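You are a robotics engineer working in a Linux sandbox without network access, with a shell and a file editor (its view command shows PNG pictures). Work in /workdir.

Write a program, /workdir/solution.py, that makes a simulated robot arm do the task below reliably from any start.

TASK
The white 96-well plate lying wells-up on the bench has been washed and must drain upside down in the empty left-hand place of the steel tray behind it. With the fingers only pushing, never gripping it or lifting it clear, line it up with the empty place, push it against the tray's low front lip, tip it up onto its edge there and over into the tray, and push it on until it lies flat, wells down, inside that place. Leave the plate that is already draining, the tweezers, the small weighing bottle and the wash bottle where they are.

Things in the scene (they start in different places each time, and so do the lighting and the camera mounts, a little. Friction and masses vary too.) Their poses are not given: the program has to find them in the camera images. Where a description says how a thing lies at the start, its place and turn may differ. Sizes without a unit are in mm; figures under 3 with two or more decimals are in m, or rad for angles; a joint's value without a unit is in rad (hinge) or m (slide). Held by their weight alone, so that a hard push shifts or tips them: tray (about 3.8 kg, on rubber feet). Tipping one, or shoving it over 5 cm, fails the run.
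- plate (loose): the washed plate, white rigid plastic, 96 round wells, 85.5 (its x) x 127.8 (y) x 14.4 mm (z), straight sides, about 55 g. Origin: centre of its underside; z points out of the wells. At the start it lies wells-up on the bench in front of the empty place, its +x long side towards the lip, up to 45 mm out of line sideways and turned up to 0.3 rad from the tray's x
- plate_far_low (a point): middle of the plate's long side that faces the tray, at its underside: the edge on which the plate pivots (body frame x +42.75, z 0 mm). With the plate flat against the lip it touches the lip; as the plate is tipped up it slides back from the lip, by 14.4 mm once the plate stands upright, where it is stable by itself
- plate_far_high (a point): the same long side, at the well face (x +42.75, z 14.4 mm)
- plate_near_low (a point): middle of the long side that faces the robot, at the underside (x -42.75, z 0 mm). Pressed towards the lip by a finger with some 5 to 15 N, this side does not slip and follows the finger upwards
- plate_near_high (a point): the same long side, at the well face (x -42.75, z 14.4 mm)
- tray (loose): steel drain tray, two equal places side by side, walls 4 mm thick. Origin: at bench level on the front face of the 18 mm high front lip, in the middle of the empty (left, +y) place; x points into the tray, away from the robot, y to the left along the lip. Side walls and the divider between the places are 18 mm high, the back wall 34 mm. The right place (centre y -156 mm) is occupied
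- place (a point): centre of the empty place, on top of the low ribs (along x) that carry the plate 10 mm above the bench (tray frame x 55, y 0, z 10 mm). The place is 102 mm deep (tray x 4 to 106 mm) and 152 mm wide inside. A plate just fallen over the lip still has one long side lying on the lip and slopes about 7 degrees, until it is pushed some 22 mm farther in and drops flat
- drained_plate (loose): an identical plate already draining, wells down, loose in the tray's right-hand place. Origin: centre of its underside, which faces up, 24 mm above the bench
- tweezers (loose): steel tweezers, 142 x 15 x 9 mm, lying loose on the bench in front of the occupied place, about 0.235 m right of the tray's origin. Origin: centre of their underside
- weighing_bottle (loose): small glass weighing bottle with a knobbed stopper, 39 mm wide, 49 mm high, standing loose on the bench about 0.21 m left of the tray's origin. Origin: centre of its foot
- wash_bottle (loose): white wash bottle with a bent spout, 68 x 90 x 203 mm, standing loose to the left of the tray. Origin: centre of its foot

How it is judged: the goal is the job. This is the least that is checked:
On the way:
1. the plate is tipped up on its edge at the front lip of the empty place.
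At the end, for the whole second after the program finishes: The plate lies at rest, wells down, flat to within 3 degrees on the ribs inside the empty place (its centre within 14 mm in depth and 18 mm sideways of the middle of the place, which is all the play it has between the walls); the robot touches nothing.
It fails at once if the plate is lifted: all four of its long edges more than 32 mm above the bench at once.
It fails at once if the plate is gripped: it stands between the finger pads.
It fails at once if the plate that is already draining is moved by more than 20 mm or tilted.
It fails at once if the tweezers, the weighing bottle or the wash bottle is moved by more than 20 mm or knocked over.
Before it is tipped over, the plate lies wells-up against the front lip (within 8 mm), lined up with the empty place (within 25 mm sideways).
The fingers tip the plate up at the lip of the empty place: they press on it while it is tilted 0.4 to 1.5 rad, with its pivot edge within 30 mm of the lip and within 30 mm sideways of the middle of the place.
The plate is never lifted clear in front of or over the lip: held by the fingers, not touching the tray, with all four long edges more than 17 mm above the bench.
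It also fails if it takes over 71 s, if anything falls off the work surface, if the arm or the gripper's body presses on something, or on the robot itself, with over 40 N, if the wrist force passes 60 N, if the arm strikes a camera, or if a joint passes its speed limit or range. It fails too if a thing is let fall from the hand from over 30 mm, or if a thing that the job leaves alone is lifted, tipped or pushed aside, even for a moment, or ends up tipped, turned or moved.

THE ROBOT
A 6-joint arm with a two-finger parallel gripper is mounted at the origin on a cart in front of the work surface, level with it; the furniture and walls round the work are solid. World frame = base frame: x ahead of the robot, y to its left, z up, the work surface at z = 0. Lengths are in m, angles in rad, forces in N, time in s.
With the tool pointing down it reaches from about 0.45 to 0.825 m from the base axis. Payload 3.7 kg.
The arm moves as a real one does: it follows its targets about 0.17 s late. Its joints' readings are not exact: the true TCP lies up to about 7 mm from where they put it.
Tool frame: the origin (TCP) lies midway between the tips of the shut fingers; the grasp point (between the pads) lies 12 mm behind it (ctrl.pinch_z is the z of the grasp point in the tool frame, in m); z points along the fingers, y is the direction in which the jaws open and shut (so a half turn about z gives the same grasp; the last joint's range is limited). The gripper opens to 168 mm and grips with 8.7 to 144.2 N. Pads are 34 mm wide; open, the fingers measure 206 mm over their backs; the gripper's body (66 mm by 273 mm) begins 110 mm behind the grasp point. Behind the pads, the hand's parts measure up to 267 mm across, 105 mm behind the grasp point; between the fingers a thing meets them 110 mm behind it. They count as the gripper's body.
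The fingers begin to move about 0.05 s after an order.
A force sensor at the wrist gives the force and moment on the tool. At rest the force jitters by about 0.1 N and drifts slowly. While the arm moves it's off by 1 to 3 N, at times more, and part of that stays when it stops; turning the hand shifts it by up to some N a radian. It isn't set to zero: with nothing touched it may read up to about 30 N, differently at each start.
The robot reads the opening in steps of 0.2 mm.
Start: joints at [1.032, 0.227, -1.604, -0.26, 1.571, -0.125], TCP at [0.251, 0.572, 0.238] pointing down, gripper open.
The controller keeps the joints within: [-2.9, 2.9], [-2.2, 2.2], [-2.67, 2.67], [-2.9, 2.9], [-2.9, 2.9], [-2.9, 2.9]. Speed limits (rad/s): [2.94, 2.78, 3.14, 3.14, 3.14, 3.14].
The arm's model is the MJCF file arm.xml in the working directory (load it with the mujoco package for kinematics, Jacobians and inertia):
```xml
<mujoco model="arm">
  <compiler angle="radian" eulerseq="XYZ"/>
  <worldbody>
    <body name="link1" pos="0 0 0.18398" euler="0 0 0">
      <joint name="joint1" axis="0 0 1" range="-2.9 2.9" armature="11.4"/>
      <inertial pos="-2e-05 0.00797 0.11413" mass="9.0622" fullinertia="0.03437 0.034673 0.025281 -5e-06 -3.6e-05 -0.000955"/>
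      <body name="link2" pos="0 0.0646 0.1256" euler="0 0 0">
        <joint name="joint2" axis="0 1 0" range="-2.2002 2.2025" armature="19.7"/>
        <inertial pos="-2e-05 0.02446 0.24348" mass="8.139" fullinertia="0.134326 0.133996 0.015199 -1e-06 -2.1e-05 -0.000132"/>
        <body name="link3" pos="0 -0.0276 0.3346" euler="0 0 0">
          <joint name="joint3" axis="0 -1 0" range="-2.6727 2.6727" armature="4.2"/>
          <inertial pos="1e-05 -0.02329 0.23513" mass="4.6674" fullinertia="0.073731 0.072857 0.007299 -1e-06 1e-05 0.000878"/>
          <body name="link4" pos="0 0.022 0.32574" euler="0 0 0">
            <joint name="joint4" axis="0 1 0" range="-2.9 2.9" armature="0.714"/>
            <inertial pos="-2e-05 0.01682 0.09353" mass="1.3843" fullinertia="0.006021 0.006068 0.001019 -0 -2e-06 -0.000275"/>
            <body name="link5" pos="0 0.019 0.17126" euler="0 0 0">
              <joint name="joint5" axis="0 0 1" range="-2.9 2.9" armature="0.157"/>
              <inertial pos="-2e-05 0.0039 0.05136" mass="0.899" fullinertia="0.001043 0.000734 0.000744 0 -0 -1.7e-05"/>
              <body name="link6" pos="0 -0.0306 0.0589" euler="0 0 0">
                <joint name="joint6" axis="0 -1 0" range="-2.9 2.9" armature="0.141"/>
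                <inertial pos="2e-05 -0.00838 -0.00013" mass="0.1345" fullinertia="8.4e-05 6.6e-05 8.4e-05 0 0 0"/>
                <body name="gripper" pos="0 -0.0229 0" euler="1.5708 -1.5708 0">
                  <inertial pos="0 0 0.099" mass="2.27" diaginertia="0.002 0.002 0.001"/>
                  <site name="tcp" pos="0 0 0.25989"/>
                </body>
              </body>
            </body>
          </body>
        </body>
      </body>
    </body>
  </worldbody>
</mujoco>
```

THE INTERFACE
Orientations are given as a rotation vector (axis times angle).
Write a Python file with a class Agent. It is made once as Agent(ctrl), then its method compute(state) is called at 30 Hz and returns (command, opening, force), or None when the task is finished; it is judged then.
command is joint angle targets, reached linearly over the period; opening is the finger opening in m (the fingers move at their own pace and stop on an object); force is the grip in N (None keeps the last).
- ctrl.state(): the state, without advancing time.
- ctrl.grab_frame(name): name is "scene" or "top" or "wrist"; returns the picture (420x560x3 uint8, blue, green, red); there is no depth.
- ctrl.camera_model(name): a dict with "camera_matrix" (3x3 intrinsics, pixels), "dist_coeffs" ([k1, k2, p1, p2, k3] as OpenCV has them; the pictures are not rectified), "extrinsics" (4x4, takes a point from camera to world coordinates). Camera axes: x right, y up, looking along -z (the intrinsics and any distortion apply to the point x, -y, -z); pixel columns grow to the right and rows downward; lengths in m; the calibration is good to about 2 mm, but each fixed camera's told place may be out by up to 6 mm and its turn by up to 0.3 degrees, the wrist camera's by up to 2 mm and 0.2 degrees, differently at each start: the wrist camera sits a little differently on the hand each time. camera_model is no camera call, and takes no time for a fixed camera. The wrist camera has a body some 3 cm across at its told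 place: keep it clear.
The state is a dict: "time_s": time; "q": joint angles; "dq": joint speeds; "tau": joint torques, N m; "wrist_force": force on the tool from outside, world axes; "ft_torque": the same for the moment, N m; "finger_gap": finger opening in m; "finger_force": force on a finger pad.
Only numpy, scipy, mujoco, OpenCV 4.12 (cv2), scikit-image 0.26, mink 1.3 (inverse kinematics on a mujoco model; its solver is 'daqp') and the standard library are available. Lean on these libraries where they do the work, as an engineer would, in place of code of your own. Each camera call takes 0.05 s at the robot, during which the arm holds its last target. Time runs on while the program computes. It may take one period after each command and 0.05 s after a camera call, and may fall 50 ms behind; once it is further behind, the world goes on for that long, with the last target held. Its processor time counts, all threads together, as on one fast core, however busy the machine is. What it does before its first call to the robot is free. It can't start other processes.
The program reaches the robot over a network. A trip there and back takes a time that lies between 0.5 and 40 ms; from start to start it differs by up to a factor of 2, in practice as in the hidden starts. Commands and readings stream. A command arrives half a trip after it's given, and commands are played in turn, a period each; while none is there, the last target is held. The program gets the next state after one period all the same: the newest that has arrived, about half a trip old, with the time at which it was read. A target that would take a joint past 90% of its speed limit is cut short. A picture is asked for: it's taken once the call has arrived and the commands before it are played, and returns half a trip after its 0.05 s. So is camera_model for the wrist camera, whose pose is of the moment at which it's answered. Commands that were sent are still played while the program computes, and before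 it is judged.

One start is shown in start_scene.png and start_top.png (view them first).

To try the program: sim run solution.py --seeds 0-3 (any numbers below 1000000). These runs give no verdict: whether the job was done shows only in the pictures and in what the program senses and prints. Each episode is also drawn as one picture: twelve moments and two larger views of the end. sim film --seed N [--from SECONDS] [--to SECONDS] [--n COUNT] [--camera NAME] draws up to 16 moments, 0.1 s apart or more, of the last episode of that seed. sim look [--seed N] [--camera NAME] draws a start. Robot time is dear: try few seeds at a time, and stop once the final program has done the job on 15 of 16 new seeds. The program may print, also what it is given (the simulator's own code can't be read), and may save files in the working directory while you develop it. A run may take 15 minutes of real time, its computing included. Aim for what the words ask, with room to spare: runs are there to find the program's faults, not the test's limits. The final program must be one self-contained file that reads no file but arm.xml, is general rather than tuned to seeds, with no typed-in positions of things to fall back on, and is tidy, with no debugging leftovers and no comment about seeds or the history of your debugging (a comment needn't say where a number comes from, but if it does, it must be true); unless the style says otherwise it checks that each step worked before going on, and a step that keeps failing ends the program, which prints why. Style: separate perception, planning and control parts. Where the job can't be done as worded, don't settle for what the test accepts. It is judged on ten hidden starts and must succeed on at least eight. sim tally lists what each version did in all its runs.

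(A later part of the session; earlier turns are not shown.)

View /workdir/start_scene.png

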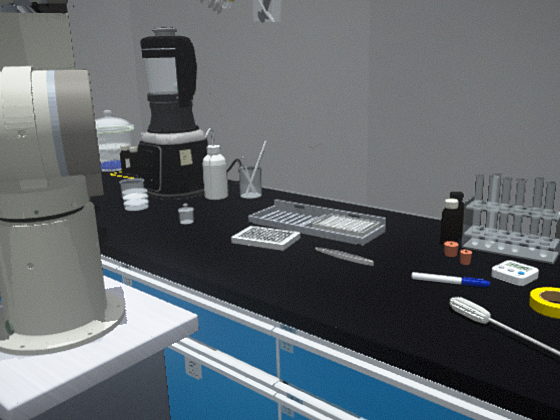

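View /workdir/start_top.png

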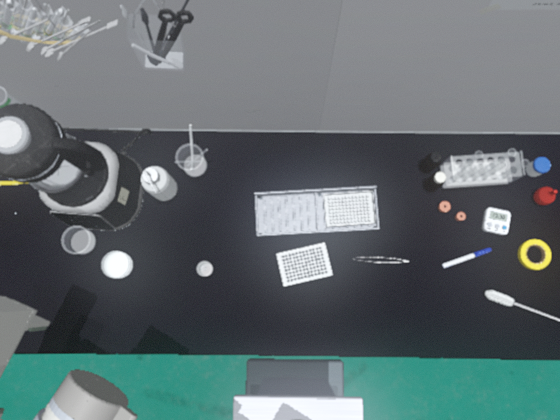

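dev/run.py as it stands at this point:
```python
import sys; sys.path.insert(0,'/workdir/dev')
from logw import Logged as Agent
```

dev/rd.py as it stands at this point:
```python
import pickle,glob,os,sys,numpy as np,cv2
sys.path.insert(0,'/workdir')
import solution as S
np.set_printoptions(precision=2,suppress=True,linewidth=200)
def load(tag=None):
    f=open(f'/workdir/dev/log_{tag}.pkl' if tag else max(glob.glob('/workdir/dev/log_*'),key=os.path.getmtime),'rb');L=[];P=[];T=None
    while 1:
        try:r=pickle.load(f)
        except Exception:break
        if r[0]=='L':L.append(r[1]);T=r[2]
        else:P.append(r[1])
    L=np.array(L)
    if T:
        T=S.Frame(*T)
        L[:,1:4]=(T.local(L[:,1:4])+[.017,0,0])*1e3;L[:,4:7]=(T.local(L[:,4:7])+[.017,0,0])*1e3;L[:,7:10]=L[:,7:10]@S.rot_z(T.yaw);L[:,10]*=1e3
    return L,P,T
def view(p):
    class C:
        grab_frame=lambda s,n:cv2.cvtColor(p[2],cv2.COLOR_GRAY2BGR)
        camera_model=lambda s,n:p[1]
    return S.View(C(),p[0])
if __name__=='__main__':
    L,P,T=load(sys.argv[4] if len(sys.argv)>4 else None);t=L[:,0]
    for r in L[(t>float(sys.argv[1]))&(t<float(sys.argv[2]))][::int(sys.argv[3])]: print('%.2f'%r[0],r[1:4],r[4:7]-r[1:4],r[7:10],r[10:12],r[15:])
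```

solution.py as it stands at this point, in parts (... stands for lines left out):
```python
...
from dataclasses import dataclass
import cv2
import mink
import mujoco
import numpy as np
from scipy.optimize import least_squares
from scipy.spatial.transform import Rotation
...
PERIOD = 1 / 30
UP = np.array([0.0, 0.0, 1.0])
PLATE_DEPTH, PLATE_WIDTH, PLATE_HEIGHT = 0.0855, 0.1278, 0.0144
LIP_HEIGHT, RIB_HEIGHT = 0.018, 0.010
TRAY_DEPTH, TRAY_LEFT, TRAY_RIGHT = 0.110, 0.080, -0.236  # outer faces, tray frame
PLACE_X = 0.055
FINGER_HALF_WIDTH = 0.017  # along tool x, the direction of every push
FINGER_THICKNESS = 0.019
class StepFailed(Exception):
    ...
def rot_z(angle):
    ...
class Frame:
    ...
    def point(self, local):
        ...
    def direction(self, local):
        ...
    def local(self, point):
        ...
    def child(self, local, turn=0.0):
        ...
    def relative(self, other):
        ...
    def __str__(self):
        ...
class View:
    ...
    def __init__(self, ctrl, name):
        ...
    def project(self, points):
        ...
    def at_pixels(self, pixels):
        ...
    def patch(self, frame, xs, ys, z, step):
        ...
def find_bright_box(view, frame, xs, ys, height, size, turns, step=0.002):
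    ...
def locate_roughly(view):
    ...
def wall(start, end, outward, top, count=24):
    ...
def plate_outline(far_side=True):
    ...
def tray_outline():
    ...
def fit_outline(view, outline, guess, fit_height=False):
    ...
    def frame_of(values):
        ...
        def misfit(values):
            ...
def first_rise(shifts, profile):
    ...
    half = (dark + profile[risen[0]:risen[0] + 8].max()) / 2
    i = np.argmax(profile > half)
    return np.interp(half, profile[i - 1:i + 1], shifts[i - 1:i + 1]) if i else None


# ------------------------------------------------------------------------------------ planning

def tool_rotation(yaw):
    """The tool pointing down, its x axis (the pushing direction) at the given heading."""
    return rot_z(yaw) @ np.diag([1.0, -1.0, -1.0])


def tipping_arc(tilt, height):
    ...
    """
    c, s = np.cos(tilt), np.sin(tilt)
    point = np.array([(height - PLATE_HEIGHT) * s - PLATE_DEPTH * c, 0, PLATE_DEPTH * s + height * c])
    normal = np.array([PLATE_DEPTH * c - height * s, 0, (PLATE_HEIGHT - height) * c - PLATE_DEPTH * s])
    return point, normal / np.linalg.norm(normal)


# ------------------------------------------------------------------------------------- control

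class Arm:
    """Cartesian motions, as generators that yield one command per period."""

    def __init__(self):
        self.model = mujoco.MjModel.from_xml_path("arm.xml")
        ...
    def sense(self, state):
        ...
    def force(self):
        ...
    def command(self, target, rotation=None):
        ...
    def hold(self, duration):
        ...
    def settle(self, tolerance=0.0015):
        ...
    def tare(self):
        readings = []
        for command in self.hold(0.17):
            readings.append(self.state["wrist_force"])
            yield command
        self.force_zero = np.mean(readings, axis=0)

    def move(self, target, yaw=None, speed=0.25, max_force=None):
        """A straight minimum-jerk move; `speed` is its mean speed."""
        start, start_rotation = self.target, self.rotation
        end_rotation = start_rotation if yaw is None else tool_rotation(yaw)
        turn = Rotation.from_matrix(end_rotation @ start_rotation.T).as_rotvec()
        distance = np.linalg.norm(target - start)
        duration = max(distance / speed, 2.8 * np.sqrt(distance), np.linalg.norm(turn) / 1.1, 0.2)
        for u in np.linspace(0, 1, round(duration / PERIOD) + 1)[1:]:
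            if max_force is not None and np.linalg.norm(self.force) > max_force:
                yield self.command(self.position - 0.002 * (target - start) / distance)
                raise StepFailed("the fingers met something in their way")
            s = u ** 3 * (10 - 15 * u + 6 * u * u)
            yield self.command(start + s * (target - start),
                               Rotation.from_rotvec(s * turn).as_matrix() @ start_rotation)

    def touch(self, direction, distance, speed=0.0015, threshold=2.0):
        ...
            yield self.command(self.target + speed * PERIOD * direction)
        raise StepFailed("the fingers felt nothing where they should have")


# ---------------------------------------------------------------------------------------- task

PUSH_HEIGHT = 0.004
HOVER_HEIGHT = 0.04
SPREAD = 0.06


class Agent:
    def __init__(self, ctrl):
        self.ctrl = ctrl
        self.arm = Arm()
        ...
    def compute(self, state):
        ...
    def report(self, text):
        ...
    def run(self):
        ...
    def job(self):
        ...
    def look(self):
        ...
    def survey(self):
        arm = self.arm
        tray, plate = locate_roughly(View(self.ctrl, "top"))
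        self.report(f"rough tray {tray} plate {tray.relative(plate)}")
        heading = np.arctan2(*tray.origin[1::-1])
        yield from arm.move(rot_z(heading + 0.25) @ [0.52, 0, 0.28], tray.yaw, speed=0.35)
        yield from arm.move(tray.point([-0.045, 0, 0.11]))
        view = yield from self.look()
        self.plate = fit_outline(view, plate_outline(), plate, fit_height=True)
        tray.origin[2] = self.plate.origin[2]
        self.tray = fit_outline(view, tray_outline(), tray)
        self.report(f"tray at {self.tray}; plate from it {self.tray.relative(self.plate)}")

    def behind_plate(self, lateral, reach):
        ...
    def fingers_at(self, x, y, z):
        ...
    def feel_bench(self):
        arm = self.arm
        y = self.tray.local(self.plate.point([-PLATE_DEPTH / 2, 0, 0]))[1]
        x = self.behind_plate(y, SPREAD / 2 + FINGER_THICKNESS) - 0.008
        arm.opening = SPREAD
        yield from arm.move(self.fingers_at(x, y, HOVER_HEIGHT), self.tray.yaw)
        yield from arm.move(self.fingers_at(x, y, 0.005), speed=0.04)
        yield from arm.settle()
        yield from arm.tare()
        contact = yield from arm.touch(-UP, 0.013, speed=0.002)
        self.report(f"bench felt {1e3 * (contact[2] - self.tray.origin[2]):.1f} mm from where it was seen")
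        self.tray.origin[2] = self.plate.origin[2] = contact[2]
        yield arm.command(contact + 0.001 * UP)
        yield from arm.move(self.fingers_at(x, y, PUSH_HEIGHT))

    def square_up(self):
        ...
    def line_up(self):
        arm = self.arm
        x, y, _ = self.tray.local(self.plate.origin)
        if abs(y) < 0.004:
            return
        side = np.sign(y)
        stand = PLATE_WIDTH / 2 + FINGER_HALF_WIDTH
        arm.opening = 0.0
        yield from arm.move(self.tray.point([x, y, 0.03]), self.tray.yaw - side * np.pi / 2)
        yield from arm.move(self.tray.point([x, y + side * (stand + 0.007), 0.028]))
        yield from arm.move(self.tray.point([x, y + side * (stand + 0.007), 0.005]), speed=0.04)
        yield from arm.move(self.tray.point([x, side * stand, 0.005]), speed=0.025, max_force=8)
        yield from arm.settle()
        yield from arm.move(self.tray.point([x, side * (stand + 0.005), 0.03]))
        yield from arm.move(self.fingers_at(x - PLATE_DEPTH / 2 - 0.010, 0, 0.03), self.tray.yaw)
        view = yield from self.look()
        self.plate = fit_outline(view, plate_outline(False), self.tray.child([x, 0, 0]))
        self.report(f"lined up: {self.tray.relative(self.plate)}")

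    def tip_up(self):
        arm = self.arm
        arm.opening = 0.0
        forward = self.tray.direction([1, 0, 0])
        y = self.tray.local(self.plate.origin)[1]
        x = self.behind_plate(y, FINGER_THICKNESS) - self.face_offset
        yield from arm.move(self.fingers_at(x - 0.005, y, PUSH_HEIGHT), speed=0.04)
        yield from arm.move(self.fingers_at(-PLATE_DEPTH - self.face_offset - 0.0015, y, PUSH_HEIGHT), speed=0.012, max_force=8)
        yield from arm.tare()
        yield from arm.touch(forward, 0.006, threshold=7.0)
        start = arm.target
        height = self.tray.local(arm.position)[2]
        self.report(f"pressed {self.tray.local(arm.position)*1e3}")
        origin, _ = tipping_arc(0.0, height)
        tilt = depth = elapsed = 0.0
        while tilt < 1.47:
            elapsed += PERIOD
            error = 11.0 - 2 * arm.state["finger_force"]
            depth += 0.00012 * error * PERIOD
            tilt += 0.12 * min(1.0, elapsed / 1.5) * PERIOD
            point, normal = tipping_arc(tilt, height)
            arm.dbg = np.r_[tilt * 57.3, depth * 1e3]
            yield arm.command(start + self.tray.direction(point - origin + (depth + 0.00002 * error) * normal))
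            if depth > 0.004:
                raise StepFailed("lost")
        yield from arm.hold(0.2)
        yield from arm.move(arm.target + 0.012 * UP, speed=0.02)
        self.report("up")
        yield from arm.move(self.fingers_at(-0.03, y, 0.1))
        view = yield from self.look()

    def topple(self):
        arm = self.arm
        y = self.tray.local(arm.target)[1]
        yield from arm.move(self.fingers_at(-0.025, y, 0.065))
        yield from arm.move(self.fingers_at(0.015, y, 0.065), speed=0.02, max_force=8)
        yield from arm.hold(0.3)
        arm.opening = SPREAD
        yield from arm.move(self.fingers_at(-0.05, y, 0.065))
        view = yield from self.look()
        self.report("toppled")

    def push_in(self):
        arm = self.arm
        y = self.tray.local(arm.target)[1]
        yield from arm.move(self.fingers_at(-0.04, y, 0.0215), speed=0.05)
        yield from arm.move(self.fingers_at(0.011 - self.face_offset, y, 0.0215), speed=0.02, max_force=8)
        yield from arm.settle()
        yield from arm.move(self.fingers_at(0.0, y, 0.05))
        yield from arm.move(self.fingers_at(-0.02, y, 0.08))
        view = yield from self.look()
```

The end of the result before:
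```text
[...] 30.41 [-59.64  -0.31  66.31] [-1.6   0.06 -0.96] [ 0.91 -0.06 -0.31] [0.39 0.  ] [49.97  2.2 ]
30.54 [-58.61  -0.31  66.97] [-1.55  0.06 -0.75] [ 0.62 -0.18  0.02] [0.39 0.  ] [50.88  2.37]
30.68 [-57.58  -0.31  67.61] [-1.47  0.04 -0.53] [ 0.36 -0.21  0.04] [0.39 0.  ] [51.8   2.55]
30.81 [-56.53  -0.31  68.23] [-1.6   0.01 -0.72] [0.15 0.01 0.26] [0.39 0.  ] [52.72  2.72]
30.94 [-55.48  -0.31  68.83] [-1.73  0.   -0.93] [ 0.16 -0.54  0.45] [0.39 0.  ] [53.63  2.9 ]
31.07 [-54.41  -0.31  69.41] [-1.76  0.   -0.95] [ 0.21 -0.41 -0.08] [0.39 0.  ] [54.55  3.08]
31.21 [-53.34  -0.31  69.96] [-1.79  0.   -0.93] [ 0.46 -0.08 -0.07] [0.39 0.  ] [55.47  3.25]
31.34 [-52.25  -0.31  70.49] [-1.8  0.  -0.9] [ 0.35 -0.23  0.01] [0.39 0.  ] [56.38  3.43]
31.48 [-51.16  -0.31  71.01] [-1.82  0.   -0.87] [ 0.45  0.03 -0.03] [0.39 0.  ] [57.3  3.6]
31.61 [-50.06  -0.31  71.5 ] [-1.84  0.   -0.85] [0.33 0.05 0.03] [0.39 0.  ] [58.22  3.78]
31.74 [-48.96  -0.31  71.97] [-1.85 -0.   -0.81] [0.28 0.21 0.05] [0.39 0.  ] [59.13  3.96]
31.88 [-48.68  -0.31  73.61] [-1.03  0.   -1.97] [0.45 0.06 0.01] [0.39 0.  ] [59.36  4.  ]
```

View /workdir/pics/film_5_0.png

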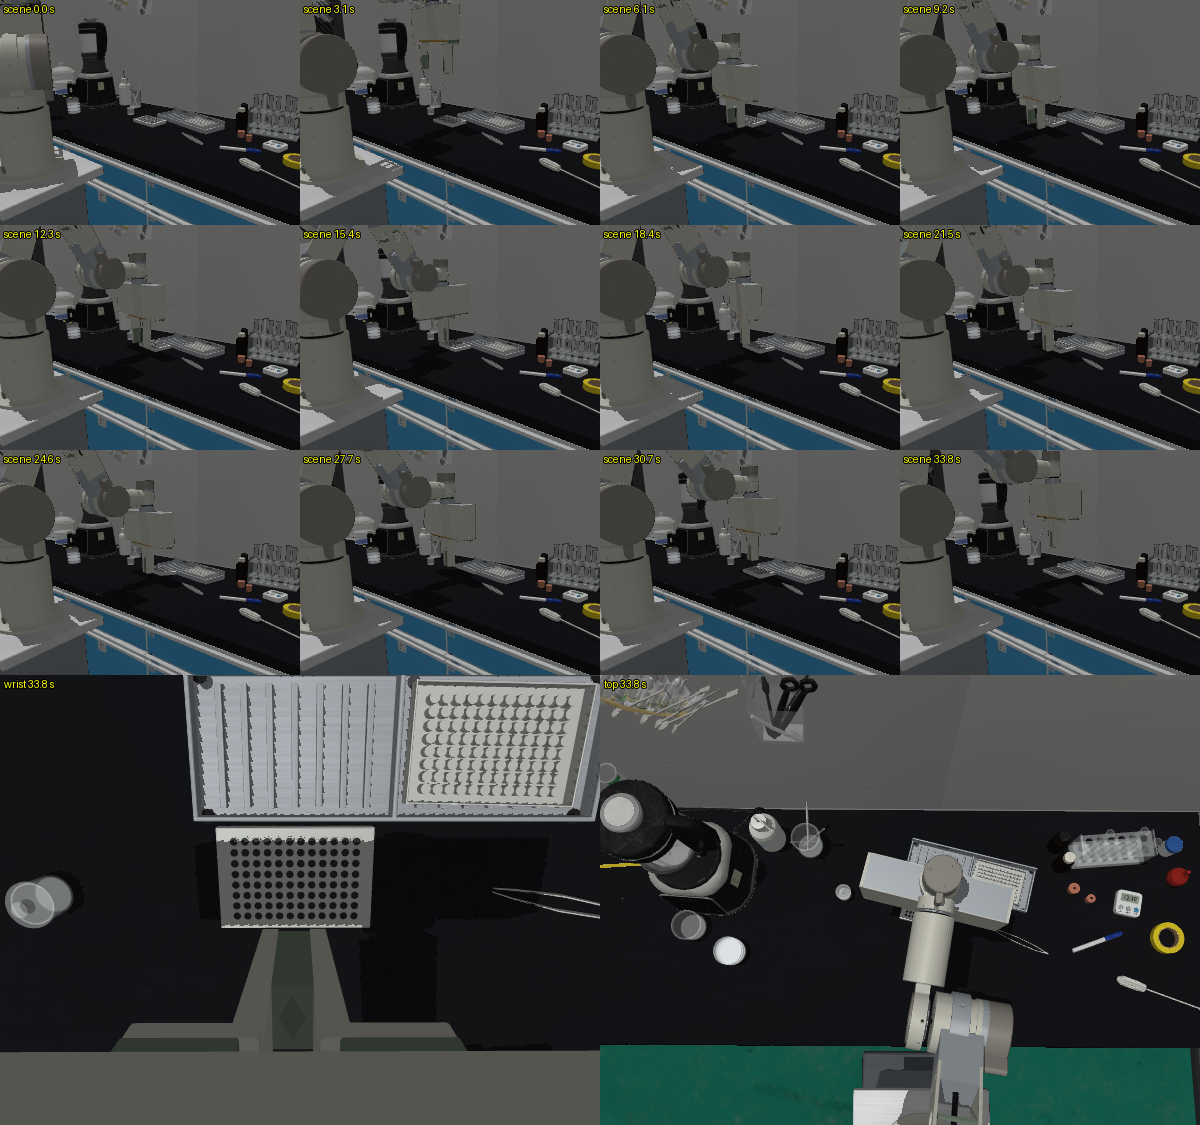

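```bash
cd /workdir; python3 - <<'E'
s=open('solution.py').read()
a=s.index('def tool_rotation');b=s.index('# ------------------------------------------------------------------------------------- control')
s=s[:a]+'''TOOL_DOWN = np.diag([1.0, -1.0, -1.0])
SPREAD = 0.06
LEAN = 0.15
PRESS_HEIGHT = 0.008
HANDOVER_TILT = 0.46
STEEP_TILT = 1.15
LIFTING_CORNER = np.array([FINGER_HALF_WIDTH, SPREAD / 2 + 0.004, 0.0])
PROPPING_POINT = np.array([FINGER_HALF_WIDTH, -SPREAD / 2 - 0.009, 0.015])


def hand_rotation(yaw, lean=0.0, roll=0.0):
    return Rotation.from_euler("ZYX", [yaw, -lean, roll]).as_matrix()


def tool_rotation(yaw):
    return hand_rotation(yaw) @ TOOL_DOWN


def lifting_pose(tilt):
    c, s = np.cos(tilt), np.sin(tilt)
    inward, across = np.array([c, 0, -s]), np.array([s, 0, c])
    corner = PLATE_HEIGHT * UP - PLATE_DEPTH * inward + (PRESS_HEIGHT - PLATE_HEIGHT) * across
    corner[1] = LIFTING_CORNER[1]
    roll = np.interp(tilt, [0.04, HANDOVER_TILT], [0.0, 0.37])
    clearance = np.interp(tilt, [0.1, 0.3], [0.002, 0.001])
    yaw = -(PRESS_HEIGHT * np.sin(tilt + LEAN) + clearance) / (SPREAD * np.cos(roll) + 0.004)
    rotation = hand_rotation(yaw, LEAN, roll)
    return corner - rotation @ LIFTING_CORNER, rotation, inward


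def near_low_edge(tilt):
    c, s = np.cos(tilt), np.sin(tilt)
    return np.array([-PLATE_DEPTH * c - PLATE_HEIGHT * s, 0, PLATE_DEPTH * s])


def propping_pose(tilt):
    tcp, rotation, _ = lifting_pose(HANDOVER_TILT)
    yaw, _, roll = Rotation.from_matrix(rotation).as_euler("ZYX")
    point = tcp + rotation @ PROPPING_POINT + near_low_edge(tilt) - near_low_edge(HANDOVER_TILT)
    point += np.interp(tilt, [HANDOVER_TILT, 0.9], [0, 0.006]) * (hand_rotation(0, LEAN) @ UP)
    yaw = np.interp(tilt, [HANDOVER_TILT, 0.62, 1.0, STEEP_TILT], [yaw, 0.03, 0.03, 0.0])
    roll = np.interp(tilt, [0.6, 1.05], [roll, 0.0])
    rotation = hand_rotation(yaw, LEAN, roll)
    return point - rotation @ PROPPING_POINT, rotation


'''+s[b:]
s=s.replace("HOVER_HEIGHT = 0.04\nSPREAD = 0.06\n","HOVER_HEIGHT = 0.04\n")
s=s.replace("def move(self, target, yaw=None,","def move(self, target, rotation=None,").replace("if yaw is None else tool_rotation(yaw)","if rotation is None else rotation")
s=s.replace("0.28], tray.yaw,","0.28], tool_rotation(tray.yaw),").replace("HOVER_HEIGHT), self.tray.yaw)","HOVER_HEIGHT), tool_rotation(self.tray.yaw))").replace("self.tray.yaw - side * np.pi / 2)","tool_rotation(self.tray.yaw - side * np.pi / 2))").replace("0, 0.03), self.tray.yaw)","0, 0.03), tool_rotation(self.tray.yaw))")
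a=s.index('    def tip_up');b=s.index('    def push_in')
s=s[:a]+'''    def tip_up(self):
        arm = self.arm
        arm.opening = SPREAD
        forward = self.tray.direction([1, 0, 0])
        y = self.tray.local(self.plate.origin)[1]
        gap = -PLATE_DEPTH - self.behind_plate(y, SPREAD / 2 + FINGER_THICKNESS)
        pivot = self.tray.child([-self.face_offset, y, 0])
        turn = rot_z(pivot.yaw)
        tcp, rotation, _ = lifting_pose(0.0)
        yield from arm.move(pivot.point(tcp) - (gap + 0.006) * forward, turn @ rotation @ TOOL_DOWN, speed=0.03)
        yield from arm.move(pivot.point(tcp) - 0.002 * forward, speed=0.012, max_force=8)
        yield from arm.tare()
        yield from arm.touch(forward, 0.006, threshold=6.0)
        self.report(f"pressed {(pivot.local(arm.position) - tcp)*1e3}")
        pivot.origin += arm.target - pivot.point(tcp)
        tilt = depth = elapsed = 0.0
        while tilt < HANDOVER_TILT:
            elapsed += PERIOD
            error = 10.0 - 2 * arm.state["finger_force"]
            depth += 0.00018 * error * PERIOD
            tilt = min(HANDOVER_TILT, tilt + 0.1 * min(1.0, elapsed / 1.5) * PERIOD)
            tcp, rotation, inward = lifting_pose(tilt)
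            press = (depth + 0.000025 * error + np.interp(tilt, [0.005, 0.025], [0, 0.0004])) * inward
            arm.dbg = np.r_[tilt * 57.3, depth * 1e3]
            yield arm.command(pivot.point(tcp + press), turn @ rotation @ TOOL_DOWN)
            if depth > 0.004:
                raise StepFailed("lost")
        pivot.origin += pivot.direction(press)
        while tilt < STEEP_TILT:
            tilt = min(STEEP_TILT, tilt + np.interp(tilt, [HANDOVER_TILT, 0.65], [0.1, 0.25]) * PERIOD)
            tcp, rotation = propping_pose(tilt)
            arm.dbg = np.r_[tilt * 57.3, depth * 1e3]
            yield arm.command(pivot.point(tcp), turn @ rotation @ TOOL_DOWN)
            if arm.state["finger_force"] > 12:
                raise StepFailed("jam")
        self.report("up")

    def topple(self):
        arm = self.arm
        _, y, z = self.tray.local(arm.target)
        yield from arm.move(self.fingers_at(-0.017, y, z), speed=0.025, max_force=10)
        yield from arm.move(self.fingers_at(0.015, y, z), speed=0.02, max_force=10)
        yield from arm.hold(0.3)
        yield from arm.move(self.fingers_at(-0.045, y, 0.065), tool_rotation(self.tray.yaw))
        view = yield from self.look()
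        self.report("toppled")

'''+s[b:]
open('solution.py','w').write(s)
E
sim run dev/run.py --seeds 0;  python3 dev/rd.py 20 38 4
```

```text
seed 0: ran (41.87 s, 0.54 s of it while the program computed)
  peaks (forces smoothed over 0.04 s; joint_speed as a share of its limit): {'wrist_N': 14.62, 'joint_speed': 0.69}
  printed:
      0.0 s: rough tray x 630.9 y -27.5 z 0.0 mm, turn -0.260 plate x -72.0 y 34.0 z 0.0 mm, turn 0.120
    tag 223877118
      4.2 s: tray at x 621.9 y -31.8 z -1.9 mm, turn -0.254; plate from it x -70.5 y 37.3 z 0.0 mm, turn 0.138
      9.9 s: bench felt -1.0 mm from where it was seen
     12.6 s: squared: x -49.0 y 29.9 z 0.0 mm, turn 0.000 expected x -48.0 y 31.4
     19.4 s: lined up: x -48.9 y -0.3 z 0.0 mm, turn 0.003
     22.8 s: pressed [-0.32810334 -0.0047264  -0.13292098]
     31.3 s: up
     35.4 s: toppled
seed 0 drawn, picture: /workdir/pics/film_6_0.png
1 run
20.01 [-98.98   0.46  10.14] [ 0.68 -0.55 13.57] [ 0.31  0.2  -0.29] [58.48  0.  ] [0. 0.]
20.14 [-98.44   0.55   6.24] [ 0.15 -0.49  9.5 ] [ 0.49 -0.81 -0.16] [59.83  0.  ] [0. 0.]
20.27 [-98.33   0.57   5.46] [-0.97 -0.43  2.59] [ 0.28 -0.62 -0.76] [60.02  0.  ] [0. 0.]
20.41 [-98.04   0.57   5.46] [-1.97 -0.43 -1.42] [-0.48  0.26 -0.81] [60.02  0.  ] [0. 0.]
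20.54 [-96.54   0.57   5.46] [-1.93 -0.3  -0.25] [ 0.43 -0.04  0.68] [60.02  0.  ] [0. 0.]
20.68 [-93.91   0.57   5.46] [-3.87 -0.18  0.35] [-0.08  0.17 -0.83] [60.02  0.  ] [0. 0.]
20.81 [-91.     0.57   5.46] [-4.09  0.08  1.18] [-0.55 -0.26  0.19] [60.02  0.  ] [0. 0.]
20.94 [-88.87   0.57   5.46] [-3.79  0.35  0.63] [-0.27 -0.54 -0.42] [60.02  0.  ] [0. 0.]
21.07 [-88.04   0.57   5.46] [-2.34  0.52  0.15] [ 0.11  0.23 -0.01] [60.02  0.19] [0. 0.]
21.21 [-87.99   0.57   5.46] [-0.72  0.3   0.05] [-0.19  0.12  0.36] [60.02  0.17] [0. 0.]
21.34 [-87.94   0.57   5.46] [-0.22  0.1   0.02] [-0.07  0.05 -0.02] [60.02  0.15] [0. 0.]
21.48 [-87.74   0.57   5.46] [-0.31  0.03  0.03] [-0.24  0.28  0.  ] [60.02  0.14] [0. 0.]
21.61 [-87.54   0.57   5.46] [-0.34 -0.    0.04] [-0.19  0.23 -0.44] [60.02  0.13] [0. 0.]
21.74 [-87.34   0.57   5.46] [-0.34 -0.01  0.  ] [-0.16  0.09 -0.2 ] [60.02  0.18] [0. 0.]
21.88 [-87.14   0.57   5.46] [-0.34 -0.02  0.  ] [-0.09  0.   -0.44] [60.02  0.18] [0. 0.]
22.01 [-86.94   0.57   5.46] [-0.33 -0.03  0.  ] [-0.18  0.36 -0.01] [60.02  0.18] [0. 0.]
22.14 [-86.74   0.57   5.46] [-0.33 -0.03  0.  ] [ 0.03  0.32 -0.04] [60.02  0.18] [0. 0.]
22.27 [-86.54   0.57   5.46] [-0.33 -0.03 -0.  ] [-0.33  0.11 -0.2 ] [60.02  0.18] [0. 0.]
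22.41 [-86.34   0.57   5.46] [-0.34 -0.03 -0.01] [-0.2   0.38 -0.12] [60.02  0.29] [0. 0.]
22.54 [-86.14   0.57   5.46] [-0.41 -0.03 -0.05] [-1.42 -0.01  0.75] [60.02  0.93] [0. 0.]
22.68 [-85.94   0.57   5.46] [-0.49 -0.02 -0.09] [-3.49 -0.5   2.12] [60.02  1.92] [0. 0.]
22.81 [-85.68   0.57   5.47] [-0.64 -0.   -0.14] [-6.33 -0.48  4.15] [60.02  3.19] [0.   0.02]
22.94 [-85.68   0.57   5.55] [-0.57  0.   -0.3 ] [-8.   -0.39  5.61] [60.02  4.11] [0.06 0.08]
23.07 [-85.72   0.58   5.74] [-0.48  0.01 -0.53] [-9.04 -0.95  7.08] [60.02  4.77] [0.19 0.1 ]
23.21 [-85.63   0.59   6.03] [-0.62 -0.   -0.89] [-7.32 -0.14  5.35] [60.02  3.73] [0.39 0.14]
23.34 [-85.42   0.6    6.42] [-0.89 -0.03 -1.41] [-4.71  0.17  3.59] [60.02  2.55] [0.65 0.23]
23.48 [-85.23   0.61   6.91] [-1.11 -0.05 -1.83] [-4.24 -0.09  1.88] [60.02  2.32] [0.98 0.35]
23.61 [-85.04   0.63   7.5 ] [-1.32 -0.08 -2.11] [-4.95 -1.06 -0.8 ] [60.02  2.69] [1.38 0.48]
23.74 [-85.05   0.65   8.18] [-1.24 -0.1  -2.24] [-6.71 -1.65 -0.64] [60.02  3.5 ] [1.85 0.56]
23.88 [-85.06   0.67   8.93] [-1.22 -0.14 -2.47] [-7.23 -1.68 -0.13] [60.02  3.77] [2.38 0.63]
24.01 [-85.09   0.69   9.5 ] [-1.13 -0.2  -2.35] [-9.55 -1.92 -0.77] [60.02  4.71] [2.98 0.66]
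24.14 [-85.21   0.72  10.16] [-0.9  -0.36 -2.38] [-11.07  -2.31  -0.75] [60.02  5.74] [3.65 0.61]
24.27 [-85.18   0.76  10.86] [-0.99 -0.45 -2.56] [-9.41 -2.03 -0.58] [60.02  5.03] [4.39 0.61]
24.41 [-85.16   0.8   11.6 ] [-0.96 -0.55 -2.6 ] [-9.73 -2.12 -0.32] [60.02  4.97] [5.16 0.61]
24.54 [-85.12   0.84  12.33] [-0.94 -0.62 -2.59] [-9.75 -2.   -0.25] [60.02  4.9 ] [5.92 0.61]
24.68 [-85.03   0.87  13.07] [-0.96 -0.65 -2.56] [-9.61 -1.82 -0.08] [60.02  4.85] [6.68 0.62]
24.81 [-84.92   0.91  13.8 ] [-0.96 -0.66 -2.53] [-10.01  -1.9   -0.27] [60.02  4.8 ] [7.45 0.62]
24.94 [-84.8    0.95  14.53] [-0.94 -0.67 -2.49] [-9.19 -1.78 -0.54] [60.02  4.74] [8.21 0.64]
25.07 [-84.66   1.    15.26] [-0.93 -0.68 -2.46] [-8.84 -2.06 -0.22] [60.02  4.69] [8.98 0.65]
25.21 [-84.5    1.05  15.99] [-0.91 -0.69 -2.42] [-8.85 -2.03  0.29] [60.02  4.64] [9.74 0.67]
25.34 [-84.32   1.1   16.72] [-0.9  -0.76 -2.4 ] [-9.34 -2.27  0.13] [60.02  4.56] [10.5   0.68]
25.48 [-84.12   1.16  17.44] [-0.88 -0.8  -2.36] [-8.55 -2.03  0.12] [60.02  4.51] [11.27  0.71]
25.61 [-83.91   1.23  18.17] [-0.87 -0.82 -2.33] [-8.26 -2.44  0.32] [60.02  4.46] [12.03  0.73]
25.74 [-83.68   1.3   18.89] [-0.85 -0.83 -2.29] [-8.63 -2.01  1.09] [60.02  4.4 ] [12.8   0.76]
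25.88 [-83.43   1.37  19.6 ] [-0.84 -0.84 -2.26] [-8.68 -2.19  0.87] [60.02  4.36] [13.56  0.79]
26.01 [-83.17   1.45  20.32] [-0.83 -0.85 -2.23] [-8.46 -2.51  1.19] [60.02  4.3 ] [14.32  0.82]
26.14 [-82.89   1.53  21.03] [-0.82 -0.88 -2.19] [-7.75 -2.53  0.37] [60.02  4.26] [15.09  0.86]
26.27 [-82.59   1.62  21.74] [-0.79 -0.91 -2.15] [-8.62 -2.7   0.72] [60.02  4.28] [15.85  0.89]
26.41 [-82.3    1.71  22.45] [-0.72 -0.95 -2.08] [-8.55 -2.94  0.93] [60.02  4.44] [16.62  0.92]
26.54 [-82.01   1.82  23.16] [-0.6  -1.01 -1.97] [-9.06 -2.54  1.28] [60.02  4.71] [17.38  0.94]
26.68 [-81.74   1.94  23.87] [-0.43 -1.07 -1.8 ] [-9.59 -2.65  1.47] [60.02  4.85] [18.15  0.95]
26.81 [-81.43   2.06  24.57] [-0.39 -1.07 -1.73] [-8.83 -3.11  1.36] [60.02  4.54] [18.91  0.96]
26.94 [-81.1    2.19  25.26] [-0.34 -1.04 -1.64] [-8.78 -2.37  1.6 ] [60.02  4.45] [19.67  0.99]
27.07 [-80.75   2.33  25.95] [-0.3  -1.   -1.57] [-7.74 -2.33  1.53] [60.02  4.29] [20.44  1.02]
27.21 [-80.37   2.46  26.63] [-0.28 -0.98 -1.51] [-8.04 -2.32  1.63] [60.02  4.07] [21.2   1.06]
27.34 [-79.99   2.61  27.31] [-0.25 -0.96 -1.44] [-7.49 -1.78  1.65] [60.02  4.08] [21.97  1.1 ]
27.48 [-79.58   2.76  27.98] [-0.23 -0.92 -1.38] [-7.83 -1.72  2.11] [60.02  3.96] [22.73  1.15]
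27.61 [-79.16   2.91  28.65] [-0.22 -0.91 -1.34] [-7.44 -1.86  2.18] [60.02  3.95] [23.49  1.2 ]
27.74 [-78.71   3.07  29.3 ] [-0.2  -0.89 -1.28] [-7.09 -2.13  1.86] [60.02  3.8 ] [24.26  1.26]
27.88 [-78.25   3.23  29.95] [-0.17 -0.9  -1.19] [-6.83 -2.13  2.06] [60.02  3.62] [25.02  1.32]
28.01 [-77.78   3.39  30.6 ] [-0.11 -0.91 -1.06] [-6.88 -2.07  2.08] [60.02  3.74] [25.79  1.38]
28.14 [-77.44   3.49  31.38] [ 0.16 -0.85 -0.98] [-6.3  -1.33  1.75] [60.02  3.61] [26.55  1.44]
28.27 [-77.57   3.34  32.66] [ 0.81 -0.61 -1.54] [-5.22 -1.68  1.76] [60.02  2.88] [27.36  1.44]
28.41 [-77.7    3.18  34.06] [ 0.06 -0.36 -2.97] [ 0.1  -0.71 -0.63] [60.02  0.19] [28.27  1.44]
28.54 [-77.81   2.98  35.61] [ 0.03  0.16 -2.75] [ 0.24 -0.65 -0.74] [60.02  0.19] [29.27  1.44]
28.68 [-77.9    2.76  37.32] [ 0.24  0.33 -2.6 ] [ 0.04 -0.32 -0.12] [60.02  0.28] [30.39  1.44]
28.81 [-77.97   2.5   39.19] [ 0.16  0.43 -2.94] [-0.1  -0.15 -0.49] [60.02  0.18] [31.62  1.44]
28.94 [-77.99   2.2   41.24] [ 0.08  0.5  -3.3 ] [ 0.39  0.1  -0.15] [60.02  0.12] [32.99  1.44]
29.07 [-77.94   1.86  43.4 ] [-0.02  0.56 -3.54] [ 0.71 -0.3  -0.66] [60.02  0.12] [34.52  1.44]
29.21 [-77.29   1.61  44.86] [-0.65  0.42 -2.9 ] [ 0.24 -1.22 -1.01] [60.02  0.12] [36.2   1.44]
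29.34 [-75.89   1.57  46.41] [-1.27 -0.75 -2.18] [-0.09 -0.17 -0.04] [60.02  0.18] [38.07  1.44]
29.48 [-74.36   1.5   47.94] [-1.91 -0.48 -2.14] [ 0.47 -0.13 -0.76] [60.02  0.1 ] [39.98  1.44]
29.61 [-72.75   1.4   49.42] [-2.77  0.35 -2.71] [-0.29  0.5  -1.49] [60.02  0.1 ] [41.89  1.44]
29.74 [-71.06   1.27  50.83] [-2.99  0.55 -2.67] [ 0.44  0.5  -0.65] [60.02  0.11] [43.8   1.44]
29.88 [-69.29   1.11  52.18] [-3.02  0.46 -2.44] [ 0.01  0.41 -0.88] [60.02  0.1 ] [45.71  1.44]
30.01 [-67.44   0.92  53.47] [-3.1   0.39 -2.29] [ 0.41  0.02 -0.91] [60.02  0.1 ] [47.62  1.44]
30.14 [-65.51   0.7   54.7 ] [-3.21  0.39 -2.18] [-0.07 -0.18  0.24] [60.02  0.09] [49.53  1.44]
30.27 [-63.51   0.44  55.86] [-3.33  0.42 -2.07] [ 0.49 -0.1  -0.52] [60.02  0.09] [51.44  1.44]
30.41 [-61.38   0.16  56.53] [-3.51  0.46 -1.54] [ 0.8  -0.24 -0.58] [60.02  0.09] [53.35  1.44]
30.54 [-59.17  -0.16  57.11] [-3.57  0.51 -0.96] [ 0.09 -0.36 -0.27] [60.02  0.08] [55.26  1.44]
30.68 [-56.9   -0.5   57.62] [-3.39  0.57 -0.18] [-0.09 -0.42 -0.04] [60.02  0.08] [57.17  1.44]
30.81 [-54.32  -0.78  58.05] [-3.9   0.52 -0.36] [-0.18 -0.09 -0.17] [60.02  0.09] [59.08  1.44]
30.94 [-51.73  -0.9   58.87] [-4.28  0.29 -1.07] [-0.3  -0.78  0.47] [60.02  0.11] [60.99  1.44]
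31.07 [-49.19  -0.8   60.21] [-4.37  0.37 -2.05] [-0.3  -0.22 -0.45] [60.02  0.1 ] [62.9   1.44]
31.21 [-46.58  -0.7   61.47] [-4.56  0.46 -2.33] [ 0.09  0.19 -0.43] [60.02  0.07] [64.81  1.44]
31.34 [-45.06  -0.65  62.15] [-3.24 -0.21 -1.48] [-0.13 -0.36 -0.12] [60.02  0.07] [65.89  1.44]
31.48 [-44.36  -0.65  62.15] [-1.37 -0.37 -0.17] [0.36 0.   0.01] [60.02  0.06] [65.89  1.44]
31.61 [-41.71  -0.65  62.15] [-3.18 -0.31  0.02] [-0.2  -0.06 -0.09] [60.02  0.1 ] [65.89  1.44]
31.74 [-37.    -0.65  62.15] [-6.48 -0.13  0.04] [-0.44  0.13  0.03] [60.02  0.1 ] [65.89  1.44]
31.88 [-31.04  -0.65  62.15] [-9.04  0.18  0.1 ] [-0.31  0.   -0.13] [60.02  0.08] [65.89  1.44]
32.01 [-25.07  -0.65  62.15] [-9.97  0.52 -0.01] [-0.57  0.25  0.12] [60.02  0.06] [65.89  1.44]
32.14 [-20.36  -0.65  62.15] [-8.75  0.29 -0.13] [-0.33 -0.23  0.35] [60.02  0.03] [65.89  1.44]
32.27 [-17.71  -0.65  62.15] [-5.89 -0.04 -0.19] [ 0.43 -0.38 -0.84] [60.02  0.02] [65.89  1.44]
32.41 [-17.01  -0.65  62.15] [-2.64 -0.19 -0.2 ] [ 0.43  0.42 -0.36] [60.02  0.01] [65.89  1.44]
32.54 [-16.93  -0.65  62.15] [-0.76 -0.16 -0.12] [ 0.34 -0.25 -0.26] [60.02  0.  ] [65.89  1.44]
32.67 [-16.21  -0.65  62.15] [-0.94 -0.06  0.04] [ 0.45 -0.59 -0.34] [60.02  0.  ] [65.89  1.44]
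32.81 [-14.35  -0.65  62.15] [-2.36 -0.    0.18] [ 0.07 -0.32 -0.15] [60.02  0.  ] [65.89  1.44]
32.94 [-11.24  -0.65  62.15] [-4.3   0.01  0.17] [-0.26 -0.47 -0.4 ] [60.02  0.  ] [65.89  1.44]
33.08 [-7.07 -0.65 62.15] [-6.17  0.01  0.09] [ 0.37  0.05 -0.06] [60.02  0.01] [65.89  1.44]
33.21 [-2.25 -0.65 62.15] [-7.54 -0.    0.01] [ 0.59  0.5  -0.17] [60.02  0.11] [65.89  1.44]
33.34 [ 2.71 -0.65 62.15] [-8.12 -0.01 -0.02] [ 0.69 -0.2   0.09] [60.02  0.08] [65.89  1.44]
33.48 [ 7.27 -0.65 62.15] [-7.85 -0.01 -0.07] [-0.    0.25 -0.27] [60.02  0.03] [65.89  1.44]
33.61 [10.95 -0.65 62.15] [-6.76 -0.02 -0.1 ] [ 0.87  0.07 -0.14] [60.02  0.  ] [65.89  1.44]
33.74 [13.44 -0.65 62.15] [-5.03 -0.02 -0.1 ] [ 0.53 -0.35 -0.94] [60.02  0.  ] [65.89  1.44]
33.88 [14.69 -0.65 62.15] [-3.04 -0.02 -0.09] [ 0.81 -0.56  0.08] [60.02  0.  ] [65.89  1.44]
34.01 [15.   -0.65 62.15] [-1.28 -0.01 -0.06] [ 0.59 -0.48 -0.11] [60.02  0.  ] [65.89  1.44]
34.14 [15.   -0.65 62.15] [-0.34  0.   -0.01] [ 0.54 -0.47 -0.23] [60.02  0.  ] [65.89  1.44]
34.27 [15.   -0.65 62.15] [-0.08  0.01  0.06] [ 0.45 -0.34 -0.24] [60.02  0.  ] [65.89  1.44]
34.41 [14.55 -0.65 62.17] [0.43 0.02 0.07] [ 0.42 -0.05 -0.31] [60.02  0.  ] [65.89  1.44]
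34.54 [ 6.32 -0.65 62.56] [ 8.56  0.01 -0.45] [0.18 0.22 0.48] [60.02  0.  ] [65.89  1.44]
34.67 [-12.33  -0.65  63.45] [23.85 -0.04 -2.62] [1.21 0.14 0.02] [60.02  0.  ] [65.89  1.44]
34.81 [-32.41  -0.65  64.4 ] [31.44 -0.3  -3.63] [ 0.9   0.89 -0.49] [60.02  0.  ] [65.89  1.44]
34.94 [-43.6   -0.65  64.93] [24.98 -0.57 -1.54] [ 0.13 -0.23 -0.97] [60.02  0.  ] [65.89  1.44]
35.08 [-45.    -0.65  65.  ] [11.18 -0.68  1.36] [ 0.67 -0.58 -0.47] [60.02  0.  ] [65.89  1.44]
35.21 [-45.    -0.65  65.  ] [ 3.84 -0.57  2.2 ] [ 0.15 -0.17  0.44] [60.02  0.  ] [65.89  1.44]
35.34 [-45.    -0.65  65.  ] [ 0.86 -0.37  0.32] [ 0.52 -0.19  0.04] [60.02  0.  ] [65.89  1.44]
35.59 [-44.98  -0.65  64.82] [-0.04 -0.08 -0.14] [ 0.53 -0.66 -0.4 ] [60.02  0.  ] [65.89  1.44]
35.73 [-44.58  -0.65  61.33] [-0.54 -0.04  3.28] [ 0.89 -0.22 -0.36] [60.02  0.  ] [65.89  1.44]
35.86 [-43.54  -0.65  52.33] [-1.26  0.01 11.71] [-0.15 -0.27  0.23] [60.02  0.  ] [65.89  1.44]
35.99 [-42.14  -0.65  40.13] [-1.41  0.11 19.1 ] [ 0.55 -0.54  0.93] [60.02  0.  ] [65.89  1.44]
36.12 [-40.87  -0.65  29.04] [-2.08  0.16 19.15] [ 0.13 -0.5   0.14] [60.02  0.  ] [65.89  1.44]
36.26 [-40.14  -0.65  22.74] [-2.32  0.2  12.47] [-0.5  -0.51 -1.59] [60.02  0.  ] [65.89  1.44]
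36.39 [-40.    -0.65  21.5 ] [-2.05  0.23  3.75] [ 0.03 -0.18 -1.4 ] [60.02  0.  ] [65.89  1.44]
36.52 [-39.94  -0.65  21.5 ] [-1.61  0.27 -0.32] [ 0.84 -0.14 -1.02] [60.02  0.  ] [65.89  1.44]
36.66 [-39.52  -0.65  21.5 ] [-1.11  0.19 -0.06] [ 0.13 -0.3  -0.33] [60.02  0.  ] [65.89  1.44]
36.79 [-38.52  -0.65  21.5 ] [-1.33  0.1   0.47] [ 0.15 -0.04 -0.41] [60.02  0.  ] [65.89  1.44]
36.92 [-36.78  -0.65  21.5 ] [-1.88  0.08  0.87] [ 0.46  0.18 -0.41] [60.02  0.  ] [65.89  1.44]
37.06 [-34.26  -0.65  21.5 ] [-3.24  0.05  0.54] [ 0.52 -0.2  -0.67] [60.02  0.  ] [65.89  1.44]
37.19 [-30.98  -0.65  21.5 ] [-4.77  0.02  0.19] [ 0.68 -0.55 -0.25] [60.02  0.  ] [65.89  1.44]
37.33 [-27.04  -0.65  21.5 ] [-6.    0.01  0.1 ] [ 0.54 -0.44 -0.3 ] [60.02  0.  ] [65.89  1.44]
37.46 [-22.57  -0.65  21.5 ] [-7.08  0.   -0.  ] [ 0.18 -0.66 -0.54] [60.02  0.11] [65.89  1.44]
37.59 [-17.74  -0.65  21.5 ] [-7.81 -0.   -0.03] [ 0.22 -0.38 -0.9 ] [60.02  0.11] [65.89  1.44]
37.73 [-12.76  -0.65  21.5 ] [-8.2  -0.   -0.03] [ 0.19 -0.58 -0.19] [60.02  0.11] [65.89  1.44]
37.86 [-7.82 -0.65 21.5 ] [-8.27 -0.01 -0.04] [-0.39 -0.47 -0.24] [60.02  0.11] [65.89  1.44]
37.99 [-3.15 -0.65 21.5 ] [-8.   -0.01 -0.04] [ 0.26  0.18 -0.81] [60.02  0.11] [65.89  1.44]
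```

View /workdir/pics/film_6_0.png

```bash
cd /workdir; sim film --seed 0 --from 26 --to 35 --n 16 --camera wrist; python3 dev/rd.py 38 42 3; cd dev; python3 -c "
from rd import *
L,P,T=load()
cv2.imwrite('a.png',np.hstack([cv2.resize(p[2],None,fx=1.6,fy=1.6) for p in P[-2:]]))"
```

View /workdir/dev/a.png

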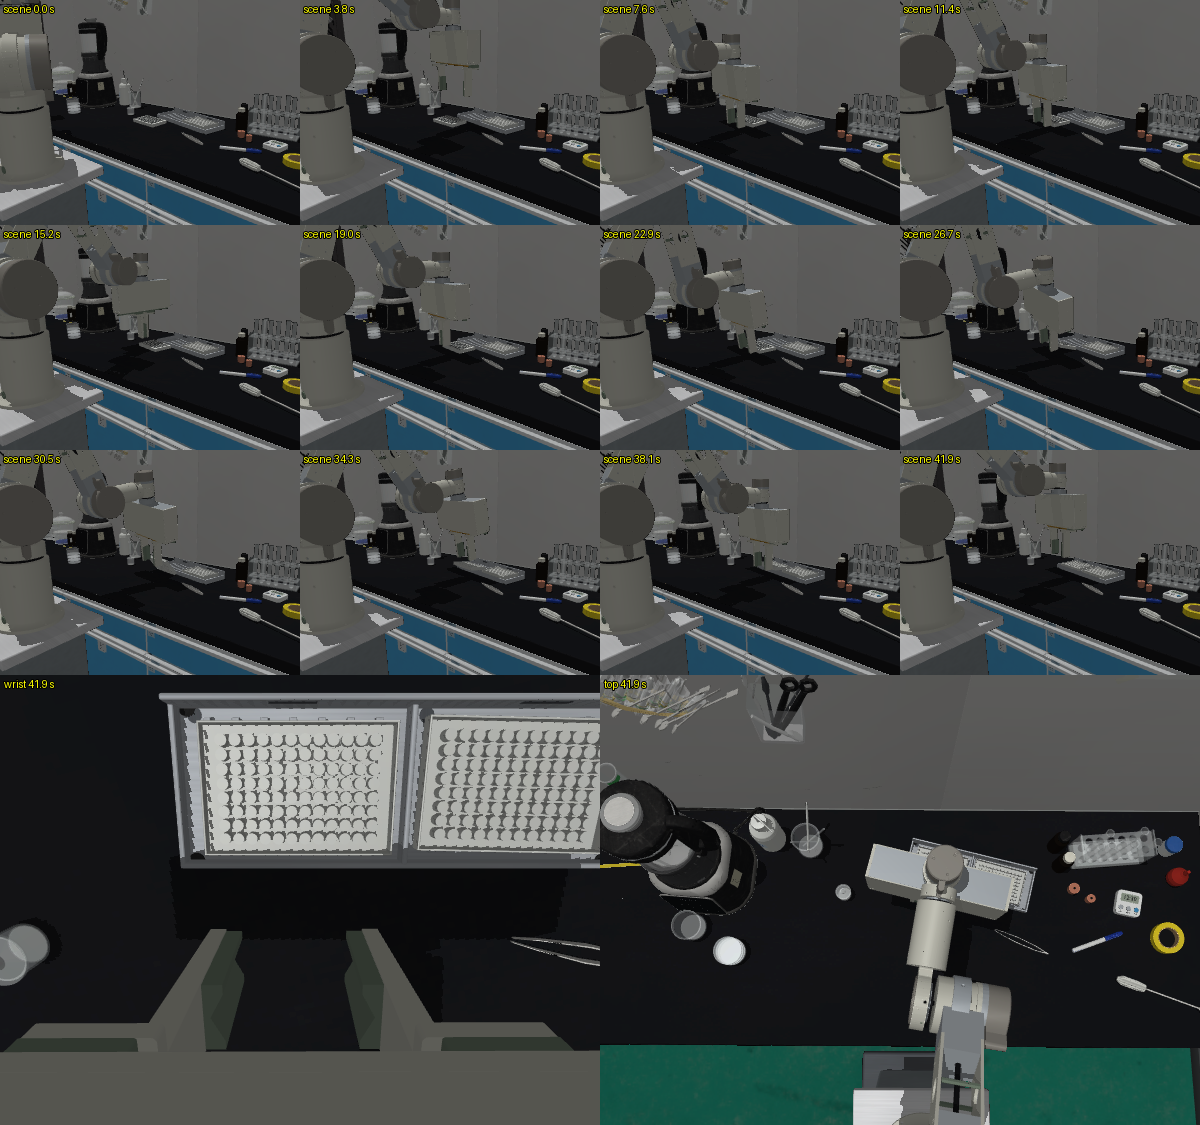

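```text
picture: /workdir/pics/part_0_0.png
38.02 [-2.04 -0.65 21.5 ] [-7.88 -0.01 -0.05] [-0.71  0.1  -0.12] [60.02  0.11] [65.89  1.44]
38.12 [ 1.08 -0.65 21.5 ] [-7.41 -0.   -0.05] [ 0.09 -1.    0.05] [60.02  0.11] [65.89  1.44]
38.23 [ 3.86 -0.65 21.5 ] [-6.77 -0.01 -0.05] [-0.2  -0.64 -0.2 ] [60.02  0.12] [65.89  1.44]
38.33 [ 6.25 -0.65 21.5 ] [-5.99 -0.01 -0.05] [ 0.77  0.3  -0.13] [60.02  0.12] [65.89  1.44]
38.42 [ 8.21 -0.65 21.5 ] [-5.11 -0.01 -0.05] [ 0.28 -0.49  0.01] [60.02  0.12] [65.89  1.44]
38.52 [ 9.74 -0.65 21.5 ] [-4.16 -0.01 -0.04] [ 0.28 -0.08 -0.3 ] [60.02  0.12] [65.89  1.44]
38.62 [10.82 -0.65 21.5 ] [-3.19 -0.   -0.03] [-0.11 -0.49 -1.09] [60.02  0.15] [65.89  1.44]
38.73 [11.51 -0.65 21.5 ] [-2.27 -0.   -0.03] [ 0.24  0.18 -0.68] [60.02  0.12] [65.89  1.44]
38.83 [11.87 -0.65 21.5 ] [-1.43 -0.   -0.02] [ 0.06 -0.01 -0.78] [60.02  0.12] [65.89  1.44]
38.92 [11.98 -0.65 21.5 ] [-0.75 -0.   -0.01] [ 0.35 -0.18 -0.56] [60.02  0.12] [65.89  1.44]
39.02 [11.99 -0.65 21.5 ] [-0.31  0.    0.01] [ 0.34  0.14 -0.65] [60.02  0.12] [65.89  1.44]
39.12 [11.3  -0.65 23.15] [ 0.59  0.   -1.62] [-0.27  0.26 -0.61] [60.02  0.12] [65.89  1.44]
39.23 [ 8.18 -0.65 30.55] [ 3.68  0.   -9.05] [-0.15  0.33 -0.27] [60.02  0.  ] [65.89  1.44]
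39.33 [ 3.81 -0.65 40.95] [  7.18  -0.07 -18.68] [ 0.62  0.4  -1.78] [60.02  0.  ] [65.89  1.44]
39.42 [ 0.69 -0.65 48.35] [  7.1   -0.31 -20.88] [ 0.14 -0.9  -1.68] [60.02  0.  ] [65.89  1.44]
39.52 [ 0.   -0.65 50.  ] [  4.92  -0.53 -11.7 ] [ 0.03 -0.05 -0.66] [60.02  0.  ] [65.89  1.44]
39.62 [-0.98 -0.65 51.46] [ 4.7  -0.45 -2.54] [1.09 0.79 1.56] [60.02  0.  ] [65.89  1.44]
39.73 [-5.5  -0.65 58.26] [ 8.05 -0.2  -5.67] [ 1.14 -0.1   1.1 ] [60.02  0.  ] [65.89  1.44]
39.83 [-12.32  -0.65  68.48] [ 11.19  -0.25 -17.25] [ 0.81 -0.59 -1.86] [60.02  0.  ] [65.89  1.44]
39.92 [-17.93  -0.65  76.89] [ 11.07  -0.37 -22.93] [ 1.04 -0.38 -2.31] [60.02  0.  ] [65.89  1.44]
40.02 [-19.96  -0.65  79.93] [  7.95  -0.22 -15.84] [-0.38  0.43 -1.33] [60.02  0.  ] [65.89  1.44]
40.12 [-20.    -0.65  80.  ] [ 4.3   0.03 -4.89] [-0.5   0.09  0.5 ] [60.02  0.  ] [65.89  1.44]
40.23 [-20.    -0.65  80.  ] [2.43 0.18 0.93] [-0.21 -0.26  1.28] [60.02  0.  ] [65.89  1.44]
40.33 [-20.    -0.65  80.  ] [0.84 0.09 0.58] [ 0.44  0.04 -0.89] [60.02  0.  ] [65.89  1.44]
40.42 [-20.    -0.65  80.  ] [-0.16  0.01 -0.63] [ 0.12  0.06 -0.5 ] [60.02  0.  ] [65.89  1.44]
```

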